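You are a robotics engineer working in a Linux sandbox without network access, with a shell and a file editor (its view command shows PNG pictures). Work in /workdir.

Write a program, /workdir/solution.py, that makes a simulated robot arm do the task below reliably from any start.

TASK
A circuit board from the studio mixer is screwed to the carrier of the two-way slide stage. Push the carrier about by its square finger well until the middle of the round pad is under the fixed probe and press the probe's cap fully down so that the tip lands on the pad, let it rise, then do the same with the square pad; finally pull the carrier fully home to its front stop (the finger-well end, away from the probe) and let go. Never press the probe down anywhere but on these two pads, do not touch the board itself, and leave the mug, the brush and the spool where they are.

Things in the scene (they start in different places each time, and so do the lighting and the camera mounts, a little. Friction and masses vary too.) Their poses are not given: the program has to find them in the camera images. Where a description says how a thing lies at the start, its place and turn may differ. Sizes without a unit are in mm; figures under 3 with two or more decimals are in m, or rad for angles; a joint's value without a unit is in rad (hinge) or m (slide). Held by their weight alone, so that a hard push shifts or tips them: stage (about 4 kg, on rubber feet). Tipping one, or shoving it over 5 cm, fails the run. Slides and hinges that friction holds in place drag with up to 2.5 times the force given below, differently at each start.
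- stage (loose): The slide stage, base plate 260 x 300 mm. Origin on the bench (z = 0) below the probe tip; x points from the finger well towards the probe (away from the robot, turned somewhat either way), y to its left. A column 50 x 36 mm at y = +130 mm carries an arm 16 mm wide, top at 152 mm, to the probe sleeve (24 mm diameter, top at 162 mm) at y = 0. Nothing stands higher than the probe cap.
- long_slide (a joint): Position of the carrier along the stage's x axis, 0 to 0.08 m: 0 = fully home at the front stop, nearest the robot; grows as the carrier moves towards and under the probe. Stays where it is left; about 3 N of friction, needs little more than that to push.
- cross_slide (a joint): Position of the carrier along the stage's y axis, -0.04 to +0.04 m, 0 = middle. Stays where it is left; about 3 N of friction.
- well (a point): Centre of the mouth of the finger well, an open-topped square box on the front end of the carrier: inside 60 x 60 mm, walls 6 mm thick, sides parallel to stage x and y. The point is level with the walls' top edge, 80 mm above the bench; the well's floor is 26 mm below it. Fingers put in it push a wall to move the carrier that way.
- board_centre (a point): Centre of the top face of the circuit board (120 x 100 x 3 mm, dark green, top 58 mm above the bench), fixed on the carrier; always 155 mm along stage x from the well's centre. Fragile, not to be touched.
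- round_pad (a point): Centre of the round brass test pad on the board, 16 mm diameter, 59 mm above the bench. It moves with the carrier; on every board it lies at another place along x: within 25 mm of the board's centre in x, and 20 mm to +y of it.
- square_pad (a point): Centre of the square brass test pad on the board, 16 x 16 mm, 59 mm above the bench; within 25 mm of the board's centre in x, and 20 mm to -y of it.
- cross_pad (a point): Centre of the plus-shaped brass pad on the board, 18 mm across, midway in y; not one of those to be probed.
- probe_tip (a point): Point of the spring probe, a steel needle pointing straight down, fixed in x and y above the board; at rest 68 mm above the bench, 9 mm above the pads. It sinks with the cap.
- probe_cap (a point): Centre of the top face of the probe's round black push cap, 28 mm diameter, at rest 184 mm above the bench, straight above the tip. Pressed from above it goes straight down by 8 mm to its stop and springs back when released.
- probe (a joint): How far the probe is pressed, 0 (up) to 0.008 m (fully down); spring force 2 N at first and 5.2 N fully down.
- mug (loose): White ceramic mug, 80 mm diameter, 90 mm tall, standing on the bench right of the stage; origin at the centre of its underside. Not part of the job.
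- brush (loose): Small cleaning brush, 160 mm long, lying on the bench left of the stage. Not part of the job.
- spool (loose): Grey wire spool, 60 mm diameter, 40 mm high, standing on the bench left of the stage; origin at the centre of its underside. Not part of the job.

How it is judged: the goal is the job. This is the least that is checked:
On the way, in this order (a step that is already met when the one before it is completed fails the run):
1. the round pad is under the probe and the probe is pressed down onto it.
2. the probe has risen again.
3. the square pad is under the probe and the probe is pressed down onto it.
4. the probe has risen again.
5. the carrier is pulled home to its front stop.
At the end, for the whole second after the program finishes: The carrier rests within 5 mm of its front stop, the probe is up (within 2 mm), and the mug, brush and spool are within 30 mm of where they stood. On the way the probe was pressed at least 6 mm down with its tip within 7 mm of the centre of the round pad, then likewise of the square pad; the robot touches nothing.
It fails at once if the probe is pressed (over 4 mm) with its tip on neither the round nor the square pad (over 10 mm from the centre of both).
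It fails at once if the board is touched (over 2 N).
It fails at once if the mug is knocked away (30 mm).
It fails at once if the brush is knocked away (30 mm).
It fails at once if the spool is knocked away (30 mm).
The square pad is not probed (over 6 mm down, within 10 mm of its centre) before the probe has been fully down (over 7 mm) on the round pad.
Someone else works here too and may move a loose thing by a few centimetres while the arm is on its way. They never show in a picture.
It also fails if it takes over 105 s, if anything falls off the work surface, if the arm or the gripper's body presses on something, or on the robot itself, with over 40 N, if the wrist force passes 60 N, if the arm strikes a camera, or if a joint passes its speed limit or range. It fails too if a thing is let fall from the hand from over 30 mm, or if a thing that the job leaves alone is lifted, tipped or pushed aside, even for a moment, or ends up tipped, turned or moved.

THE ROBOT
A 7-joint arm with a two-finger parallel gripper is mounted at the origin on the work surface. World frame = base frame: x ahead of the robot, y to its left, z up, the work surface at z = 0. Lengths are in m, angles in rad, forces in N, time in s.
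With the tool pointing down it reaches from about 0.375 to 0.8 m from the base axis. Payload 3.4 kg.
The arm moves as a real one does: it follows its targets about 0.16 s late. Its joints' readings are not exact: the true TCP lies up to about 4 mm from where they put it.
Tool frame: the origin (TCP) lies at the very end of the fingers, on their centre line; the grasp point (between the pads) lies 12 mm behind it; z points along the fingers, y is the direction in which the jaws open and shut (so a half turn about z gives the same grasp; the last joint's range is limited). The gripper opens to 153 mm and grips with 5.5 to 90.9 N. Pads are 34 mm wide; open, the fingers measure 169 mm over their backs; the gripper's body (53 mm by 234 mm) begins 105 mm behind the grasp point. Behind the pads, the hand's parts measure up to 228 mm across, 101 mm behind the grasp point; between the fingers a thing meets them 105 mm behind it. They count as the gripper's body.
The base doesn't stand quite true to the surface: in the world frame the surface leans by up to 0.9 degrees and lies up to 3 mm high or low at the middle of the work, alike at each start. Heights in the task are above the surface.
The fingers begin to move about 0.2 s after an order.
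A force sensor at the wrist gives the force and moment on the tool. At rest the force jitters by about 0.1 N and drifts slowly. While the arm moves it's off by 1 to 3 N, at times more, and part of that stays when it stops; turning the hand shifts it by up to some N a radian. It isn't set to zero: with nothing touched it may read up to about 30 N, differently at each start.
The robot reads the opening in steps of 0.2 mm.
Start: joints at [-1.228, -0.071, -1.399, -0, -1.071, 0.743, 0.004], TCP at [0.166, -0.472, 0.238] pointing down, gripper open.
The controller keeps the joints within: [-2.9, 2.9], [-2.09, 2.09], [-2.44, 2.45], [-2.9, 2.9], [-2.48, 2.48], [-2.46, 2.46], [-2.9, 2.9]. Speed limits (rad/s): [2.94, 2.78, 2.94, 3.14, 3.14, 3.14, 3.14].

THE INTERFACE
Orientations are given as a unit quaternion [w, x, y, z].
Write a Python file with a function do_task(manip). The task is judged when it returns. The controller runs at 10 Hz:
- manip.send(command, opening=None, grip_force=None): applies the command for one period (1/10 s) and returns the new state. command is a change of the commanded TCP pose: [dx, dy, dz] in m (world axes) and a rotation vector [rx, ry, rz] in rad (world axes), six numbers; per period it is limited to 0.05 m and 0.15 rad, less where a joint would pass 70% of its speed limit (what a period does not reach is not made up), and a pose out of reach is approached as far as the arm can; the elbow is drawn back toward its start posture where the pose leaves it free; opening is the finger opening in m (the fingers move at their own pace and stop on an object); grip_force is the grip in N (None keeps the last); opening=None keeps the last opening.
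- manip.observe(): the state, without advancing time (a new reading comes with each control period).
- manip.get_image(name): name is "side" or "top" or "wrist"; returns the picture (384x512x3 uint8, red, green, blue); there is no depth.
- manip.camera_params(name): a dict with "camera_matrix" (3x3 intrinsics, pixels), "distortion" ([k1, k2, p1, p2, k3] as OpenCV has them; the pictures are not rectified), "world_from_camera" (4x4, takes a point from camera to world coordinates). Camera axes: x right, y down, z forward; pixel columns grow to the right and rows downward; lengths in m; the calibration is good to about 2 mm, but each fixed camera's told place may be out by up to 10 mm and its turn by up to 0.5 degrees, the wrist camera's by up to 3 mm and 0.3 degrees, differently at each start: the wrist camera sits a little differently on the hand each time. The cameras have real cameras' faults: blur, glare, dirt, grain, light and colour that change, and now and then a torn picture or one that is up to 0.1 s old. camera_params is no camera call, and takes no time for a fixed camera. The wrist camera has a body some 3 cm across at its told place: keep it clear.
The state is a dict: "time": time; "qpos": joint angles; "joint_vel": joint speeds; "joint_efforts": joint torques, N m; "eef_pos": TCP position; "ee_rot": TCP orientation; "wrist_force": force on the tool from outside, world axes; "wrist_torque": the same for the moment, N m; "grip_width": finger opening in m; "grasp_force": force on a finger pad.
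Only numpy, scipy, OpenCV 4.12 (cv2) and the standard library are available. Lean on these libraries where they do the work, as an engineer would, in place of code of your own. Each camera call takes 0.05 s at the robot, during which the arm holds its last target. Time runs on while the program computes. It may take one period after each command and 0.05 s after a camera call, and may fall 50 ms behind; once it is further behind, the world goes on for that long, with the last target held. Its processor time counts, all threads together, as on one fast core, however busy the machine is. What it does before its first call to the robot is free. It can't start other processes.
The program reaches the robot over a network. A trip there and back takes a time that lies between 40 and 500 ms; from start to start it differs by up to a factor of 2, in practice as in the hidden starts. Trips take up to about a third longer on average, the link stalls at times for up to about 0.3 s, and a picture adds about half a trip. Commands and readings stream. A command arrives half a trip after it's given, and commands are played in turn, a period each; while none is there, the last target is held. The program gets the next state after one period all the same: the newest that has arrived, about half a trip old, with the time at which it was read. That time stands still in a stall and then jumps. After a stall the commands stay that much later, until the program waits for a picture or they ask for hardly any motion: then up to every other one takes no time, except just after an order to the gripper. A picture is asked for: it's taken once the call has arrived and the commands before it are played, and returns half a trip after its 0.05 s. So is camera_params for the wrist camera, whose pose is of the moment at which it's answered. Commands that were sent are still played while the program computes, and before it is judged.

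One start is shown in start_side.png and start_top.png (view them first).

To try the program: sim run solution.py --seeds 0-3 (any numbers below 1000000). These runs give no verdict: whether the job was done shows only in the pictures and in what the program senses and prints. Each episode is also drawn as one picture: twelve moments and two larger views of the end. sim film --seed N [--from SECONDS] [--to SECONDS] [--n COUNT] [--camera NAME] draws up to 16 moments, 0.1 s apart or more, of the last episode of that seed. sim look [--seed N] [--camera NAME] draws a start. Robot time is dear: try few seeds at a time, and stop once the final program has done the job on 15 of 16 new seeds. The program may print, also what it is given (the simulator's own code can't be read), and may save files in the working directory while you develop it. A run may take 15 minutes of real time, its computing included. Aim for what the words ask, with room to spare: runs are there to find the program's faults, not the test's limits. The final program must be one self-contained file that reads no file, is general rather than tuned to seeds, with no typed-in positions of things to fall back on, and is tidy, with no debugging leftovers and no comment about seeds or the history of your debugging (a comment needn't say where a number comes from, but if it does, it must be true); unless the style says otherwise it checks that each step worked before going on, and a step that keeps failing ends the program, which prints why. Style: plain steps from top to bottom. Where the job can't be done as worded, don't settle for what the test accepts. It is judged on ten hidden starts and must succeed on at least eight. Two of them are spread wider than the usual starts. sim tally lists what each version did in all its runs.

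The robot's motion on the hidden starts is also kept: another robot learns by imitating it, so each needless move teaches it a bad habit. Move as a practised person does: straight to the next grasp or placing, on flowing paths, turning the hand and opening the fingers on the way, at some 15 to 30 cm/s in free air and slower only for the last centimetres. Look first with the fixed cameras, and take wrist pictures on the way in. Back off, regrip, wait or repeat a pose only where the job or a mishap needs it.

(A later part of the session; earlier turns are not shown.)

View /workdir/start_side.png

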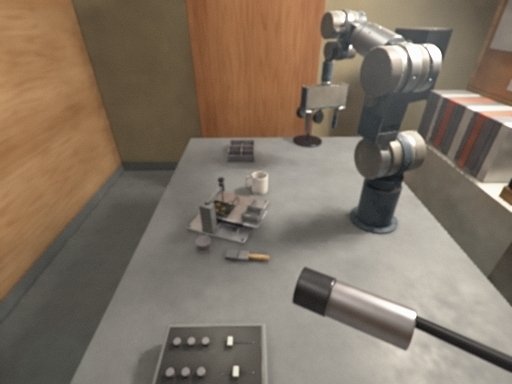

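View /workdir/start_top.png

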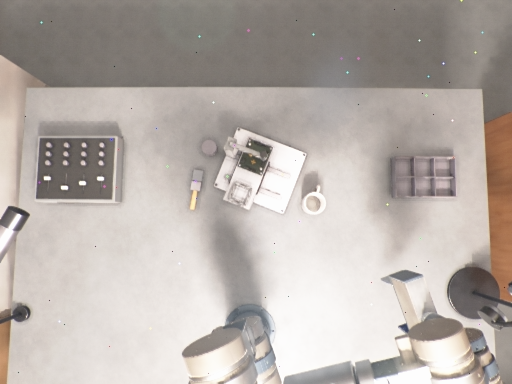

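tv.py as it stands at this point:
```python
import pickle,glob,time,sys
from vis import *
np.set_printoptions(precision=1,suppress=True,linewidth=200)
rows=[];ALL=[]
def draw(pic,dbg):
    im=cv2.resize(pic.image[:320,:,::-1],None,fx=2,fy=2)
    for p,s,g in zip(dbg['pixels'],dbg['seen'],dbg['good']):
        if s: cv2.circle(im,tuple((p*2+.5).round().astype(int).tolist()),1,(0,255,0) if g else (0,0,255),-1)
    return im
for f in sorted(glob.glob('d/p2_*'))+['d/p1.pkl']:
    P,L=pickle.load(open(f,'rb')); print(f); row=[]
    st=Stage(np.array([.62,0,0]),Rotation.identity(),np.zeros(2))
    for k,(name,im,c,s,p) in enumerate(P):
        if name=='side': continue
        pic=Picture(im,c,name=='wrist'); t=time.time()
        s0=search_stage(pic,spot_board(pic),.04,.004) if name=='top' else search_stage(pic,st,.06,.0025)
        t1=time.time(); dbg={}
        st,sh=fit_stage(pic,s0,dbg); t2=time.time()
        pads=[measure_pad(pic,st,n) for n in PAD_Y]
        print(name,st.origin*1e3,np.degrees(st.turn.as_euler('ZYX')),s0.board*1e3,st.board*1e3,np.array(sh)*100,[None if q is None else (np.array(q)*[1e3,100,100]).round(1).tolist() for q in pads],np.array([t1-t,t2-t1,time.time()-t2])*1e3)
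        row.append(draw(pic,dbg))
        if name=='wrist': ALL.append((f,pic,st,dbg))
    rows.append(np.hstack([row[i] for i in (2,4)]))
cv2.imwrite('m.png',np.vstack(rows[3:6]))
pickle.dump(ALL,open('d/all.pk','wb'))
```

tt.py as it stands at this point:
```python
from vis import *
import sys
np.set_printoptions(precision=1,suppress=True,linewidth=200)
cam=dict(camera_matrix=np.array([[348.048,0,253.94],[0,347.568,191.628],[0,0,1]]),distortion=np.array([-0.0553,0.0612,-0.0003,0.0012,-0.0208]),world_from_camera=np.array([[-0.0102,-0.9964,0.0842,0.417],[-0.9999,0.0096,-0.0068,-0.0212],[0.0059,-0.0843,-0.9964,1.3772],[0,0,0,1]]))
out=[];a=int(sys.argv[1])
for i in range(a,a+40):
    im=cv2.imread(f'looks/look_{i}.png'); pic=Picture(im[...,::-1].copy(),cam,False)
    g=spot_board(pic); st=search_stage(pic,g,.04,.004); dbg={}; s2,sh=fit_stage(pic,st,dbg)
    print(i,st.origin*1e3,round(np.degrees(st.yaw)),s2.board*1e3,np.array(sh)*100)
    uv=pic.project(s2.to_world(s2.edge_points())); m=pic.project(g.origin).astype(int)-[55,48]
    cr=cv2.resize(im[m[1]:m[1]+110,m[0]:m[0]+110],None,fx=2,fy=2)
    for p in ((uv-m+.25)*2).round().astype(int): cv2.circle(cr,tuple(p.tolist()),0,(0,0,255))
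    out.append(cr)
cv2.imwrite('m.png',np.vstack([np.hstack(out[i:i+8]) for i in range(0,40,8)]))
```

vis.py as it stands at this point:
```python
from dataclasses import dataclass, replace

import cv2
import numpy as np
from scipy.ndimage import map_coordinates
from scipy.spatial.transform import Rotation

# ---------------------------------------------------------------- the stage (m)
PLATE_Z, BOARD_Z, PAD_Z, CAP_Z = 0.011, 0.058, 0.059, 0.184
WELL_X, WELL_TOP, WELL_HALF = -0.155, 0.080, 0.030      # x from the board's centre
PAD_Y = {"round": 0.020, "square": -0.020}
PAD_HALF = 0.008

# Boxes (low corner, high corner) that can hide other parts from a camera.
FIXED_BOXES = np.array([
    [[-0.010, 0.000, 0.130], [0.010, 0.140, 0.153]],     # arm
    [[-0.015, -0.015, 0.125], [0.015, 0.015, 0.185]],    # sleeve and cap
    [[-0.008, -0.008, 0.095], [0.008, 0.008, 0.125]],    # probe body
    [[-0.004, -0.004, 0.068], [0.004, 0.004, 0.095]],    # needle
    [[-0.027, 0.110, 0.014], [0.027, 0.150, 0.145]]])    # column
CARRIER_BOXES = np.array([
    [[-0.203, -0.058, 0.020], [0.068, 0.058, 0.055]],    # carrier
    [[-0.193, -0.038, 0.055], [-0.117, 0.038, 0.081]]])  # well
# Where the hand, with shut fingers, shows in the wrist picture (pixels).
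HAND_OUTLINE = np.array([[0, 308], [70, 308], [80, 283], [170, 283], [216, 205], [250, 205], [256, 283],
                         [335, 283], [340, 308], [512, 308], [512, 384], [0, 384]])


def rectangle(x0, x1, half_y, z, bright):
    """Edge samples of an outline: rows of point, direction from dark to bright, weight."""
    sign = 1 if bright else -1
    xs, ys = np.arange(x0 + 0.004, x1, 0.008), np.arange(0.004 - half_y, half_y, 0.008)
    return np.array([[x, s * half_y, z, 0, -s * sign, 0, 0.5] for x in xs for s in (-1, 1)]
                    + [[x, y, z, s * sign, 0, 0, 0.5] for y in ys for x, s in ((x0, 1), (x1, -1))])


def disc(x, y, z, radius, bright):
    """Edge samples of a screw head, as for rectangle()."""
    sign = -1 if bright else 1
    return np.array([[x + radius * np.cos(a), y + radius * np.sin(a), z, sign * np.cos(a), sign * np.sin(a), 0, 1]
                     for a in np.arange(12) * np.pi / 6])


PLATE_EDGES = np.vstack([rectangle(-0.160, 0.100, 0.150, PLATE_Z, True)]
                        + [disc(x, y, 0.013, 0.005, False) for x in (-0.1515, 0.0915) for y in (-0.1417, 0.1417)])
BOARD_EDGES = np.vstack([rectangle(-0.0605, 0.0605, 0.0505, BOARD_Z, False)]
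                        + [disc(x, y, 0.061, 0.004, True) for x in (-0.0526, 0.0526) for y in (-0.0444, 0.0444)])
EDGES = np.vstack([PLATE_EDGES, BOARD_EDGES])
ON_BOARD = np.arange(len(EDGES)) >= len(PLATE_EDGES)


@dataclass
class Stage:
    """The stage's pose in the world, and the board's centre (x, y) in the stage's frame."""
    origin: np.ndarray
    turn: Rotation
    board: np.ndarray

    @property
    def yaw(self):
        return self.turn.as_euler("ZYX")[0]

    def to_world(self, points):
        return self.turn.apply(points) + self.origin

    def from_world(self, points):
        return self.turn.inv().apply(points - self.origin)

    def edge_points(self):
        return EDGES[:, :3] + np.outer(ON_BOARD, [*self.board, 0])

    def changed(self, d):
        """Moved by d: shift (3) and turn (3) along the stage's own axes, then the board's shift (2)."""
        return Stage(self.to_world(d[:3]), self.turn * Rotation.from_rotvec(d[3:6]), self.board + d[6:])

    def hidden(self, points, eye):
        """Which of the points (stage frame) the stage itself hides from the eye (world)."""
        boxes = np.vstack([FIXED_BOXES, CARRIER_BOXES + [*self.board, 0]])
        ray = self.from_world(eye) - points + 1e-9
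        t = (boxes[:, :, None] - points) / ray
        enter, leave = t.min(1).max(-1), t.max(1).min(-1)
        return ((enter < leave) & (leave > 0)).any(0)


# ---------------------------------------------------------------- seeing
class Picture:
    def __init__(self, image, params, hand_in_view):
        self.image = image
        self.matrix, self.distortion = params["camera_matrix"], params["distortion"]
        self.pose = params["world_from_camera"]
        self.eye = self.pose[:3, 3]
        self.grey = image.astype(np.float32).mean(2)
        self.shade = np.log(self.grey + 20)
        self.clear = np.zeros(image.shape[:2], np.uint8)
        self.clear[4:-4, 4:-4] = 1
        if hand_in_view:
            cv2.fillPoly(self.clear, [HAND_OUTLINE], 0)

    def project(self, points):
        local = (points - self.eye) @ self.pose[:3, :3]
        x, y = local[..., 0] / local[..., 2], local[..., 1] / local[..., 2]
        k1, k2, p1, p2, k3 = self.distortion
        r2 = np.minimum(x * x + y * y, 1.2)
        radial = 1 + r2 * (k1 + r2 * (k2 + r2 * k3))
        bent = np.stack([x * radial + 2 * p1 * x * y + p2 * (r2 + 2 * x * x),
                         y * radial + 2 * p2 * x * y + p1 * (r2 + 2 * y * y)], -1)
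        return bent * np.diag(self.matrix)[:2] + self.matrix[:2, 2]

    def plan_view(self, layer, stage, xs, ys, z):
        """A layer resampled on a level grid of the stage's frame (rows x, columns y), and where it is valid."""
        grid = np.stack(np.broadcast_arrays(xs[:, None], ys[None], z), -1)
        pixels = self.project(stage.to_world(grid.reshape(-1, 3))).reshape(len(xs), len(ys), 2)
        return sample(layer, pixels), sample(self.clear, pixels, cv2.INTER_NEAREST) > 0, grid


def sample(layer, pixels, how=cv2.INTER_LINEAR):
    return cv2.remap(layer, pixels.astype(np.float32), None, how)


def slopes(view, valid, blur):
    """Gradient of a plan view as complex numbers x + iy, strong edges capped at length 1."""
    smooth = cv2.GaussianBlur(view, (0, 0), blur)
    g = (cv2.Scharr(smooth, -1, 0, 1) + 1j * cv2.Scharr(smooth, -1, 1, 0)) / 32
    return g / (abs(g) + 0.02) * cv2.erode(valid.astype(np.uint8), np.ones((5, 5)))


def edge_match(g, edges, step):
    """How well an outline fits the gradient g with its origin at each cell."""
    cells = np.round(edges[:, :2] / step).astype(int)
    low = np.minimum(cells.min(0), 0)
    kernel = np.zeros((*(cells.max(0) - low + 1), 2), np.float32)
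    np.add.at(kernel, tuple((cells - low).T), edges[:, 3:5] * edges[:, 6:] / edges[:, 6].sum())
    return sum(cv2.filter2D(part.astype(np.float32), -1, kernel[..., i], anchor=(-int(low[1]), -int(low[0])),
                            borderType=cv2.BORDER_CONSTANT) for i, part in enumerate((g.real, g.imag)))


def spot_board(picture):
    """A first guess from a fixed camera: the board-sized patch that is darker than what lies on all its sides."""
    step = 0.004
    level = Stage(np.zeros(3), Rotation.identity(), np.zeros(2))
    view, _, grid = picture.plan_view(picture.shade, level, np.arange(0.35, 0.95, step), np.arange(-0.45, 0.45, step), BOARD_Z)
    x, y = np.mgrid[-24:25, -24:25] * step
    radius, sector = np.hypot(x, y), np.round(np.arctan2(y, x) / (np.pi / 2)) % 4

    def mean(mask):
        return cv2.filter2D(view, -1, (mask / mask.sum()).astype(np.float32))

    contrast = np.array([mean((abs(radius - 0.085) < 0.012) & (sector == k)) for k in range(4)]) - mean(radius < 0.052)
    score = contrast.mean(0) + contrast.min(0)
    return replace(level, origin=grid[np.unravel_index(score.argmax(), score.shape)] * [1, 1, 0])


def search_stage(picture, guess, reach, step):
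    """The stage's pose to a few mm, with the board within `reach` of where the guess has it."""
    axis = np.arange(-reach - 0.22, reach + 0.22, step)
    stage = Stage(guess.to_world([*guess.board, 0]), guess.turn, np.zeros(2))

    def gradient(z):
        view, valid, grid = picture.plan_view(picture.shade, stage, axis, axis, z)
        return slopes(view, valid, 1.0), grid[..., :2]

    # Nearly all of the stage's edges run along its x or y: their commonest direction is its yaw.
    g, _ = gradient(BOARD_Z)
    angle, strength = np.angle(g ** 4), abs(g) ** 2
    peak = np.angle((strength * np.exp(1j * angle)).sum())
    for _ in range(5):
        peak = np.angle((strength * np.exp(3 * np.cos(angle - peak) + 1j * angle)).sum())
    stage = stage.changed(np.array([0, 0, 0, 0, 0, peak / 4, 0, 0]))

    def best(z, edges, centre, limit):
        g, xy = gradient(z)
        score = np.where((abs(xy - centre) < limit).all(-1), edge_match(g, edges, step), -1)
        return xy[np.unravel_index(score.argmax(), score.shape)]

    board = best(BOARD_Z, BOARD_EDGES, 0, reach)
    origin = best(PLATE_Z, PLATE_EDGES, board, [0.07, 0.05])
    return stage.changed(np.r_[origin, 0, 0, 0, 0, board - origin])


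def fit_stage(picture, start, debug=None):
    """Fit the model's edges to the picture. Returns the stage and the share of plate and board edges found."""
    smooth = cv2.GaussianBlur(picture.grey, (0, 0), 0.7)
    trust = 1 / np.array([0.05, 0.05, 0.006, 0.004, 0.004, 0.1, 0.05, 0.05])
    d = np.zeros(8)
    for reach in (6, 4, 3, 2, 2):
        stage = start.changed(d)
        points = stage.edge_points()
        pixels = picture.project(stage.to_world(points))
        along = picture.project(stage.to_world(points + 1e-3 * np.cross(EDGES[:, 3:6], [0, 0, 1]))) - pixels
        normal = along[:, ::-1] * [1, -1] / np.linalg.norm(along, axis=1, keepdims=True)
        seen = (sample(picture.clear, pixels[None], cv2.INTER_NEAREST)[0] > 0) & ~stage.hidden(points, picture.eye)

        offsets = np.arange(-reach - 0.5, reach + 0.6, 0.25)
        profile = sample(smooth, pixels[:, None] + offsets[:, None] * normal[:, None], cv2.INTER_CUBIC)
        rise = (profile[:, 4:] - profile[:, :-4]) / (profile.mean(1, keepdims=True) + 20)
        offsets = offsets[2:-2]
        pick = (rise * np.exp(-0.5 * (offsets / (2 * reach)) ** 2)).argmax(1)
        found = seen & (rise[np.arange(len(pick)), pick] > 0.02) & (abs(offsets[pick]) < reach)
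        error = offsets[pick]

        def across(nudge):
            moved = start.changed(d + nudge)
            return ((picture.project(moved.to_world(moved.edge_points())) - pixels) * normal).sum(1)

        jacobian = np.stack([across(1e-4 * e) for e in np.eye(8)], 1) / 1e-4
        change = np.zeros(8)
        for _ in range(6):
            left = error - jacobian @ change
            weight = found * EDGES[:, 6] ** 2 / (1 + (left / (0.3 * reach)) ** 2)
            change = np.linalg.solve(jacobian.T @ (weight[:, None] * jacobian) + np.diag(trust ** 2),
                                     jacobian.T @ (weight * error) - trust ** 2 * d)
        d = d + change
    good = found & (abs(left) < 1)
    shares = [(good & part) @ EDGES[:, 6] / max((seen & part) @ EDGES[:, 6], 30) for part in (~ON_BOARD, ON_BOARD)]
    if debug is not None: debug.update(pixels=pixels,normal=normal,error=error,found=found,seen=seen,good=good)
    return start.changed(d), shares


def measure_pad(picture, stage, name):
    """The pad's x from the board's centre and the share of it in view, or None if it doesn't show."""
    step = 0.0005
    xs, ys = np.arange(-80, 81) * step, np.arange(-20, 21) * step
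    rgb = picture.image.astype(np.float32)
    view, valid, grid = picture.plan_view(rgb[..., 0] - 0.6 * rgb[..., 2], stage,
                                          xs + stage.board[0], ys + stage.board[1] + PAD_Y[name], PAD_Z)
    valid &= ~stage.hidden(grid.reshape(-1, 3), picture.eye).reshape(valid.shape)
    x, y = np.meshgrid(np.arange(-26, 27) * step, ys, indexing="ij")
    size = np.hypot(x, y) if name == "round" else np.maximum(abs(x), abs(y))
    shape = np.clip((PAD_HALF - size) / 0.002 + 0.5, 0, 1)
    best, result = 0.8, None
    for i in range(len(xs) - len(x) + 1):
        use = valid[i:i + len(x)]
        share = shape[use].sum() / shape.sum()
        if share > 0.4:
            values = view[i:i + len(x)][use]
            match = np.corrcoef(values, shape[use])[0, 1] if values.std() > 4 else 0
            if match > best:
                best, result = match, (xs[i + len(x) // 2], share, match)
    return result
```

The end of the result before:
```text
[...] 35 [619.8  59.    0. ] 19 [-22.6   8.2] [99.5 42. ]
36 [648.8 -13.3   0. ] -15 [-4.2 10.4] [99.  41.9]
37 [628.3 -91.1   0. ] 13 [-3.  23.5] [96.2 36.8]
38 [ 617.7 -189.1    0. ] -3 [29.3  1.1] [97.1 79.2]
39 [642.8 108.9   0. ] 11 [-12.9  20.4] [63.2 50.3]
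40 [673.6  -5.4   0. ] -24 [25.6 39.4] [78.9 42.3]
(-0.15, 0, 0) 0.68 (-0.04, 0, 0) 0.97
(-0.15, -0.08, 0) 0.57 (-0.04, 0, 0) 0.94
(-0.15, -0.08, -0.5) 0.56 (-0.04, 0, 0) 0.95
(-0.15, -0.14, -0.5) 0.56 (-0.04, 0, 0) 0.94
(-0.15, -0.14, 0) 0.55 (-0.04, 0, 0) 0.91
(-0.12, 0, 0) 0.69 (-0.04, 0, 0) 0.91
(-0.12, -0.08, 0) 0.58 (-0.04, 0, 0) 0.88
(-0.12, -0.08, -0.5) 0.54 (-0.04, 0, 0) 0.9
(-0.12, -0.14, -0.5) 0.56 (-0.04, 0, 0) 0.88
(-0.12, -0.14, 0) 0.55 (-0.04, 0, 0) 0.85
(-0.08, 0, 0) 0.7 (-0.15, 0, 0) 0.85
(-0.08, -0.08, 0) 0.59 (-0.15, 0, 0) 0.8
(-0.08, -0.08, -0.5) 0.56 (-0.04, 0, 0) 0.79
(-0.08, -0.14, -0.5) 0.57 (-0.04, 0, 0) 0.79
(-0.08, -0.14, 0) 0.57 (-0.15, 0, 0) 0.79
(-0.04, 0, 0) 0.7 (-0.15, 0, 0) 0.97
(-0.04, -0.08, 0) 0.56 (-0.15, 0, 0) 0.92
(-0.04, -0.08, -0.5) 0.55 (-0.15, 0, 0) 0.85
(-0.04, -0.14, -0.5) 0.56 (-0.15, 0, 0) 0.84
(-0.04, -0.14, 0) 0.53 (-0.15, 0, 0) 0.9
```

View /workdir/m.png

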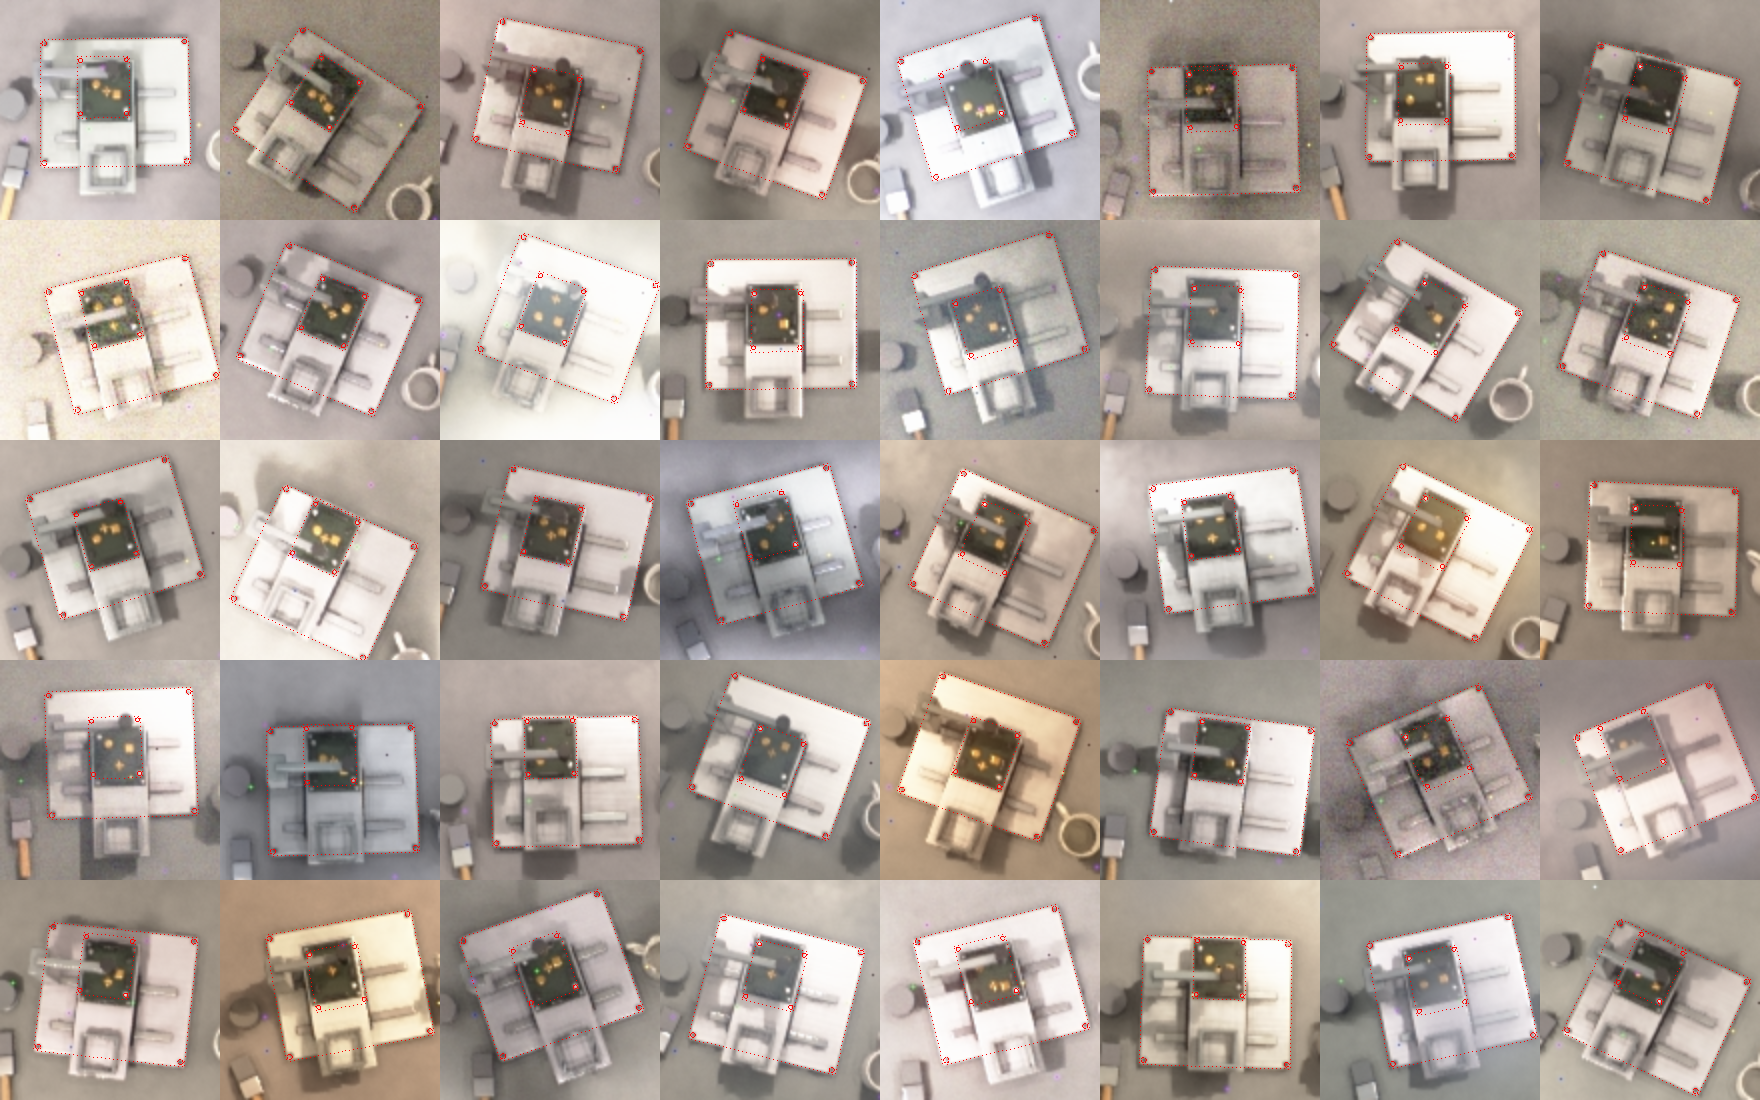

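```bash
cd /workdir; python3 - <<'E'
s=open('vis.py').read()
s=s.replace("board = best(BOARD_Z, BOARD_EDGES, 0, reach)","board = best(BOARD_Z, BOARD_OUTLINE, 0, reach)")
s=s.replace("BOARD_EDGES = np.vstack([rectangle(-0.0605, 0.0605, 0.0505, BOARD_Z, False)]","BOARD_OUTLINE = rectangle(-0.0605, 0.0605, 0.0505, BOARD_Z, False)\nBOARD_EDGES = np.vstack([BOARD_OUTLINE]")
s=s.replace("abs(g) + 0.02)","abs(g) + 0.05)")
open('vis.py','w').write(s)
E
python3 tv.py | cut -c1-110 | grep -v d/p; python3 tt.py 1
```

```text
top [618.3 204.7 -11.1] [17.  0. -0.] [-44.   0.] [-40.7  15. ] [95.7 75.9] [[-5.0, 100.0, 92.1], [-22.5, 100.
wrist [622.5 206.3  -6.3] [17.5  0.1  0. ] [-40.  15.] [-40.5  14.9] [98.4 96.9] [[-5.0, 100.0, 94.8], [-23.0,
wrist [619.8 207.9  -5.7] [18.1  0.1 -0. ] [-40.  15.] [-40.6  14.7] [97.1 97.4] [[-4.5, 100.0, 95.6], [-23.0,
wrist [623.8 204.5  -6.2] [17.   0.1 -0. ] [-47.5  17.5] [-41.   14.9] [100. 100.] [[-5.0, 100.0, 96.2], [-23.
wrist [630.1 209.1   1. ] [17.5  0.1 -0.1] [-42.5  17.5] [-41.6  14.8] [100. 100.] [None, [-22.5, 100.0, 97.8]
wrist [614.4 203.3  -9.5] [17.4  0.  -0.1] [-42.5   2.5] [-40.2   6.5] [99.  42.7] [None, None] [41.5  8.3 20.
wrist [622.1 206.2  -4.1] [17.5 -0.1 -0.1] [-42.5  15. ] [-40.7  14.8] [100. 100.] [[-4.5, 88.7, 96.2], [-23.0
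top [635.1 -34.6  -8.6] [-10.9   0.   -0. ] [-36.   4.] [-36.6  18.3] [98.1 84.2] [[-1.5, 100.0, 92.0], [-18.0
wrist [638.6 -24.1  -2. ] [-10.8   0.    0. ] [-37.5  17.5] [-37.5  16.9] [99.2 92.8] [[-2.0, 100.0, 93.5], [-
wrist [635.  -22.4  -2.1] [-10.1  -0.   -0. ] [-40.   17.5] [-37.3  16.7] [ 95.1 100. ] [[-1.5, 100.0, 95.1], 
wrist [637.2 -26.3  -2.9] [-11.2  -0.   -0. ] [-45.   17.5] [-37.6  16.9] [100. 100.] [[-2.0, 100.0, 95.2], [-
wrist [644.5 -23.9   4.1] [-10.7  -0.1  -0. ] [-32.5  15. ] [-38.2  16.4] [97.  85.1] [None, [-17.0, 97.7, 98.
wrist [627.  -24.9  -6.9] [-10.7  -0.1  -0. ] [-47.5  15. ] [-36.8  16.9] [100. 100.] [[-2.0, 100.0, 96.1], [-
wrist [634.  -24.   -0.6] [-10.6  -0.1  -0.1] [-37.5  17.5] [-37.2  16.7] [ 96.6 100. ] [[-2.0, 75.0, 96.2], [
top [597.6   3.8 -13.8] [-19.3   0.   -0. ] [ 4. 12.] [ 3.7 13.8] [99.  79.9] [[20.0, 43.8, 86.8], [-16.5, 91.
wrist [608.9   5.7  -5.9] [-18.7  -0.   -0.1] [ 5. 15.] [ 3.9 14.1] [99.4 98.5] [None, [-16.5, 100.0, 96.4]] [
wrist [606.4   6.2  -5.6] [-18.4  -0.   -0.1] [ 5.  12.5] [ 3.9 14. ] [98.5 99.3] [[15.5, 100.0, 95.9], [-16.5
wrist [607.3   3.1  -6.6] [-19.    0.   -0.1] [ 5.  12.5] [ 3.9 14.1] [ 93.2 100. ] [None, [-17.0, 73.3, 96.8]
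wrist [616.8   7.2   1.2] [-18.5  -0.   -0.1] [10.  12.5] [ 3.2 13.5] [97.1 94.4] [None, [-18.5, 42.2, 81.4]] 
wrist [602.8  -0.9   6.5] [-17.2  -0.   -0.1] [-2.5 10. ] [-2.1 14.7] [44. 57.] [None, None] [41.6  8.9 20. ]
wrist [605.    5.2  -4.3] [-18.4  -0.1  -0.1] [ 7.5 20. ] [ 3.8 14.1] [ 90. 100.] [[15.0, 100.0, 96.9], None] 
top [665.5 217.3  -9.2] [ 2.6  0.  -0. ] [-20.  36.] [-23.3  22.4] [98.1 38.4] [None, None] [28.2  7.6 23.2]
wrist [667.9 223.5  -3.7] [ 2.6  0.  -0.1] [-22.5  32.5] [-20.4  32.6] [96.2 97.4] [[-24.5, 100.0, 94.8], [16.
wrist [664.2 222.   -4. ] [ 3.2  0.  -0.2] [-20.  35.] [-20.5  32.8] [ 99. 100.] [[-24.5, 100.0, 95.4], None] 
wrist [666.7 219.1  -5.6] [ 2.2  0.1 -0.2] [-22.5  32.5] [-20.5  33.2] [ 99.1 100. ] [[-24.0, 100.0, 95.1], [1
wrist [673.  225.3   1.1] [ 2.7  0.1 -0.1] [-22.5  32.5] [-21.   32.5] [100. 100.] [[-24.0, 88.3, 94.9], None]
wrist [658.5 217.4  -8.1] [ 2.6  0.1 -0.2] [-25.  35.] [-20.   33.6] [ 98.1 100. ] [[-24.5, 100.0, 94.8], [16.
wrist [664.7 220.6  -2. ] [ 2.7  0.1 -0.1] [-20.   32.5] [-20.9  33. ] [99.  98.5] [[-24.5, 98.3, 96.4], None]
top [648.8 -11.8  -6.8] [-32.4   0.   -0. ] [ 8. 28.] [ 2.3 28.3] [98.1 90.5] [[-15.5, 100.0, 91.2], [-22.0, 1
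wrist [640.1  -9.7  -3.9] [-32.3   0.   -0. ] [ 2.5 27.5] [ 3.4 27.9] [90.3 96.6] [[-16.0, 98.9, 95.6], [-23.0
wrist [636.9 -10.2  -3.9] [-31.6  -0.   -0.1] [ 5.  27.5] [ 3.1 27.9] [95.6 98. ] [None, None] [37.4  8.5 18.7
wrist [637.1 -13.7  -4.6] [-32.7  -0.   -0.1] [10. 25.] [ 2.8 28.1] [100. 100.] [[-16.0, 93.8, 95.9], [-22.5, 
wrist [646.7  -9.4   2.7] [-32.2  -0.1  -0.1] [ 2.5 27.5] [ 2.2 26.6] [88.8 97.4] [[-15.5, 100.0, 96.7], [-22.
wrist [627.3 -14.1  -8.2] [-32.3  -0.1  -0.1] [ 2.5 25. ] [ 3.5 28.8] [98.2 97.3] [[-16.5, 100.0, 96.7], [-22.
wrist [634.9 -10.2  -1.9] [-32.   -0.1  -0.1] [ 5.  27.5] [ 3.3 27.7] [ 97. 100.] [[-15.0, 40.8, 95.3], None] 
top [663.1  26.9  -9. ] [ 2.4  0.  -0. ] [36. 28.] [34.  24.6] [96.9 84.6] [[8.0, 100.0, 89.8], None] [30.1  8
wrist [668.   36.2  -1.1] [ 2.5 -0.  -0.2] [37.5 25. ] [34.6 23.3] [90.7 98. ] [[9.0, 73.6, 96.2], [-8.5, 92.3
wrist [664.2  32.9  -1.3] [ 3.   0.  -0.1] [35. 25.] [34.8 23.7] [ 98.4 100. ] [[9.0, 100.0, 95.8], [-8.5, 100
wrist [668.   30.7  -2.9] [ 2.   0.  -0.1] [32.5 25. ] [34.7 24. ] [100. 100.] [[8.5, 100.0, 95.8], [-8.5, 54.
wrist [675.2  33.2   3.1] [ 2.3 -0.1 -0.1] [32.5 30. ] [33.7 24. ] [ 96.3 100. ] [None, None] [41.9  8.6 14.2]
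wrist [656.2  31.7  -6.6] [ 2.4  0.  -0.1] [27.5 22.5] [35.7 23.5] [ 97.5 100. ] [[8.0, 100.0, 97.3], None] [4
wrist [663.3  31.5   0.1] [ 2.2  0.  -0.1] [35. 25.] [34.7 23.8] [ 97.3 100. ] [[8.0, 100.0, 95.2], [-10.0, 10
top [676.8  43.1 -11.2] [-0.4  0.  -0. ] [-16.  20.] [-20.7  15.9] [98.6 87.4] [[16.0, 100.0, 91.3], [-4.5, 10
wrist [685.3  32.7  -4.1] [0.1 0.1 0. ] [-17.5  17.5] [-19.9  16.2] [100. 100.] [[16.5, 75.0, 97.6], [-4.5, 10
wrist [684.   31.9  -3.7] [0.1 0.1 0. ] [-15.   17.5] [-20.   16.2] [ 99.1 100. ] [None, [-4.5, 88.9, 97.8]] [
wrist [684.1  31.8  -2.5] [0.1 0.1 0. ] [-15.   17.5] [-20.   16.4] [ 94.2 100. ] [None, None] [37.1  7.1 13.6
wrist [683.7  29.3  -1.5] [0.1 0.1 0. ] [-17.5  20. ] [-20.3  16.3] [ 82.5 100. ] [[16.5, 100.0, 98.6], [-4.5,
wrist [687.4  33.   -1.6] [0.1 0.1 0. ] [-22.5  17.5] [-20.1  16.3] [84.3 96.1] [[17.0, 100.0, 97.6], [-4.5, 1
wrist [689.9  33.4  -1. ] [0.1 0.  0. ] [-22.5  17.5] [-20.5  16.1] [95.  98.8] [[16.5, 100.0, 96.4], [-4.5, 1
wrist [685.7  31.9  -3.1] [0.2 0.1 0.1] [-25.   17.5] [-20.3  16.3] [100. 100.] [None, [-4.5, 100.0, 96.6]] [4
wrist [685.8  32.   -2.6] [0. 0. 0.] [-20.   17.5] [-20.1  16.3] [100. 100.] [[15.5, 40.1, 96.7], [-5.0, 100.0
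wrist [685.1  31.5  -2.7] [-0.1  0.   0. ] [-20.   17.5] [-20.3  16.3] [100. 100.] [[18.5, 40.1, 92.4], None] 
1 [682.1  22.3   0. ] 1 [-19.7  15.4] [75.6 78.4]
2 [641.4  -9.7   0. ] -32 [ 3.1 27.3] [89.  87.2]
3 [658.9 -59.5   0. ] -14 [-37.3  18.2] [90.  76.5]
4 [599.2 -22.2   0. ] -19 [ 3.4 13.2] [75.7 76.5]
5 [629.3 202.6   0. ] 17 [-41.   14.3] [95.7 75.2]
6 [661.8  26.4   0. ] -1 [33.3 24. ] [98.4 75.2]
7 [678.2 186.5   0. ] 1 [-32.5  24.1] [93.3 32.2]
8 [614.2 -37.    0. ] -16 [24.5 13.2] [100.   75.8]
9 [588.7 -88.    0. ] 13 [12.7 34.4] [88.1 80.6]
10 [663.7 -52.9   0. ] -24 [-6.6  3.8] [79.4 75.2]
11 [639.7 -50.    0. ] -19 [-32.4  32.5] [70.3 70.1]
12 [590.1 198.1   0. ] 0 [-16.7   6.6] [99.5 79.2]
13 [697.2 163.6   0. ] 16 [-38.1  35.9] [85.6 70.8]
14 [692.9 -30.    0. ] -3 [ 5.4 19.7] [98.6 78.5]
15 [654.8  70.4   0. ] -31 [2.4 3.7] [65.6 81.9]
16 [ 636.9 -140.5    0. ] -19 [4.9 1.6] [89.  78.4]
17 [681.9  10.9   0. ] 16 [-28.8  15.8] [97.6 71.9]
18 [576.2 129.7   0. ] -24 [30.3 19.8] [83.  82.6]
19 [658.7 184.9   0. ] -12 [-19.3  25. ] [88.6 78.5]
20 [650.6 -31.5   0. ] 12 [-13.9   1.5] [96.2 84.6]
21 [554.8 -20.5   0. ] -24 [ 6.8 36. ] [98.1 83.9]
22 [669.5 -59.4   0. ] 6 [-6.9 38.6] [98.6 80.9]
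23 [631.7 -64.4   0. ] -28 [ 6.9 27.6] [79.9 57.7]
24 [ 620.6 -162.5    0. ] -4 [ 0.7 22.7] [97.1 82.1]
25 [ 682.7 -124.6    0. ] 2 [-42.9   6.6] [80.4 75. ]
26 [ 618.3 -106.6    0. ] 1 [32.3 25.6] [87.2 55.9]
27 [662.4   1.7   0. ] 1 [29.2 28.2] [95.9 78.4]
28 [703.2 -23.3   0. ] -21 [-39.6  11.5] [86.6 76.1]
29 [666.8  -5.4   0. ] -20 [-35.3   3.2] [98.1 85.5]
30 [ 604.2 -124.2    0. ] -7 [18.4 32.4] [98.1 86.7]
31 [679.7 -31.2   0. ] 21 [ 9.1 -0.6] [83.3 84.6]
32 [651.6 123.    0. ] 20 [26.8 42.6] [97.9 46.2]
33 [644.7 106.1   0. ] -6 [ 0.5 14.1] [99.  79.2]
34 [671.4  40.6   0. ] 10 [-5.4 25.2] [79.4 60.4]
35 [619.8  59.1   0. ] 19 [-37.4   0.6] [99.5 81. ]
36 [648.9 -13.3   0. ] -15 [10.1 17. ] [100.   70.5]
37 [628.3 -91.1   0. ] 12 [-18.6  18. ] [98.6 75.9]
38 [ 617.7 -189.1    0. ] -3 [29.6  1.1] [97.5 79.9]
39 [647.5 105.8   0. ] 11 [ 1.9 27. ] [71.8 62.4]
40 [677.   -6.7   0. ] -24 [ 9.1 34.2] [81.3 75.2]
```

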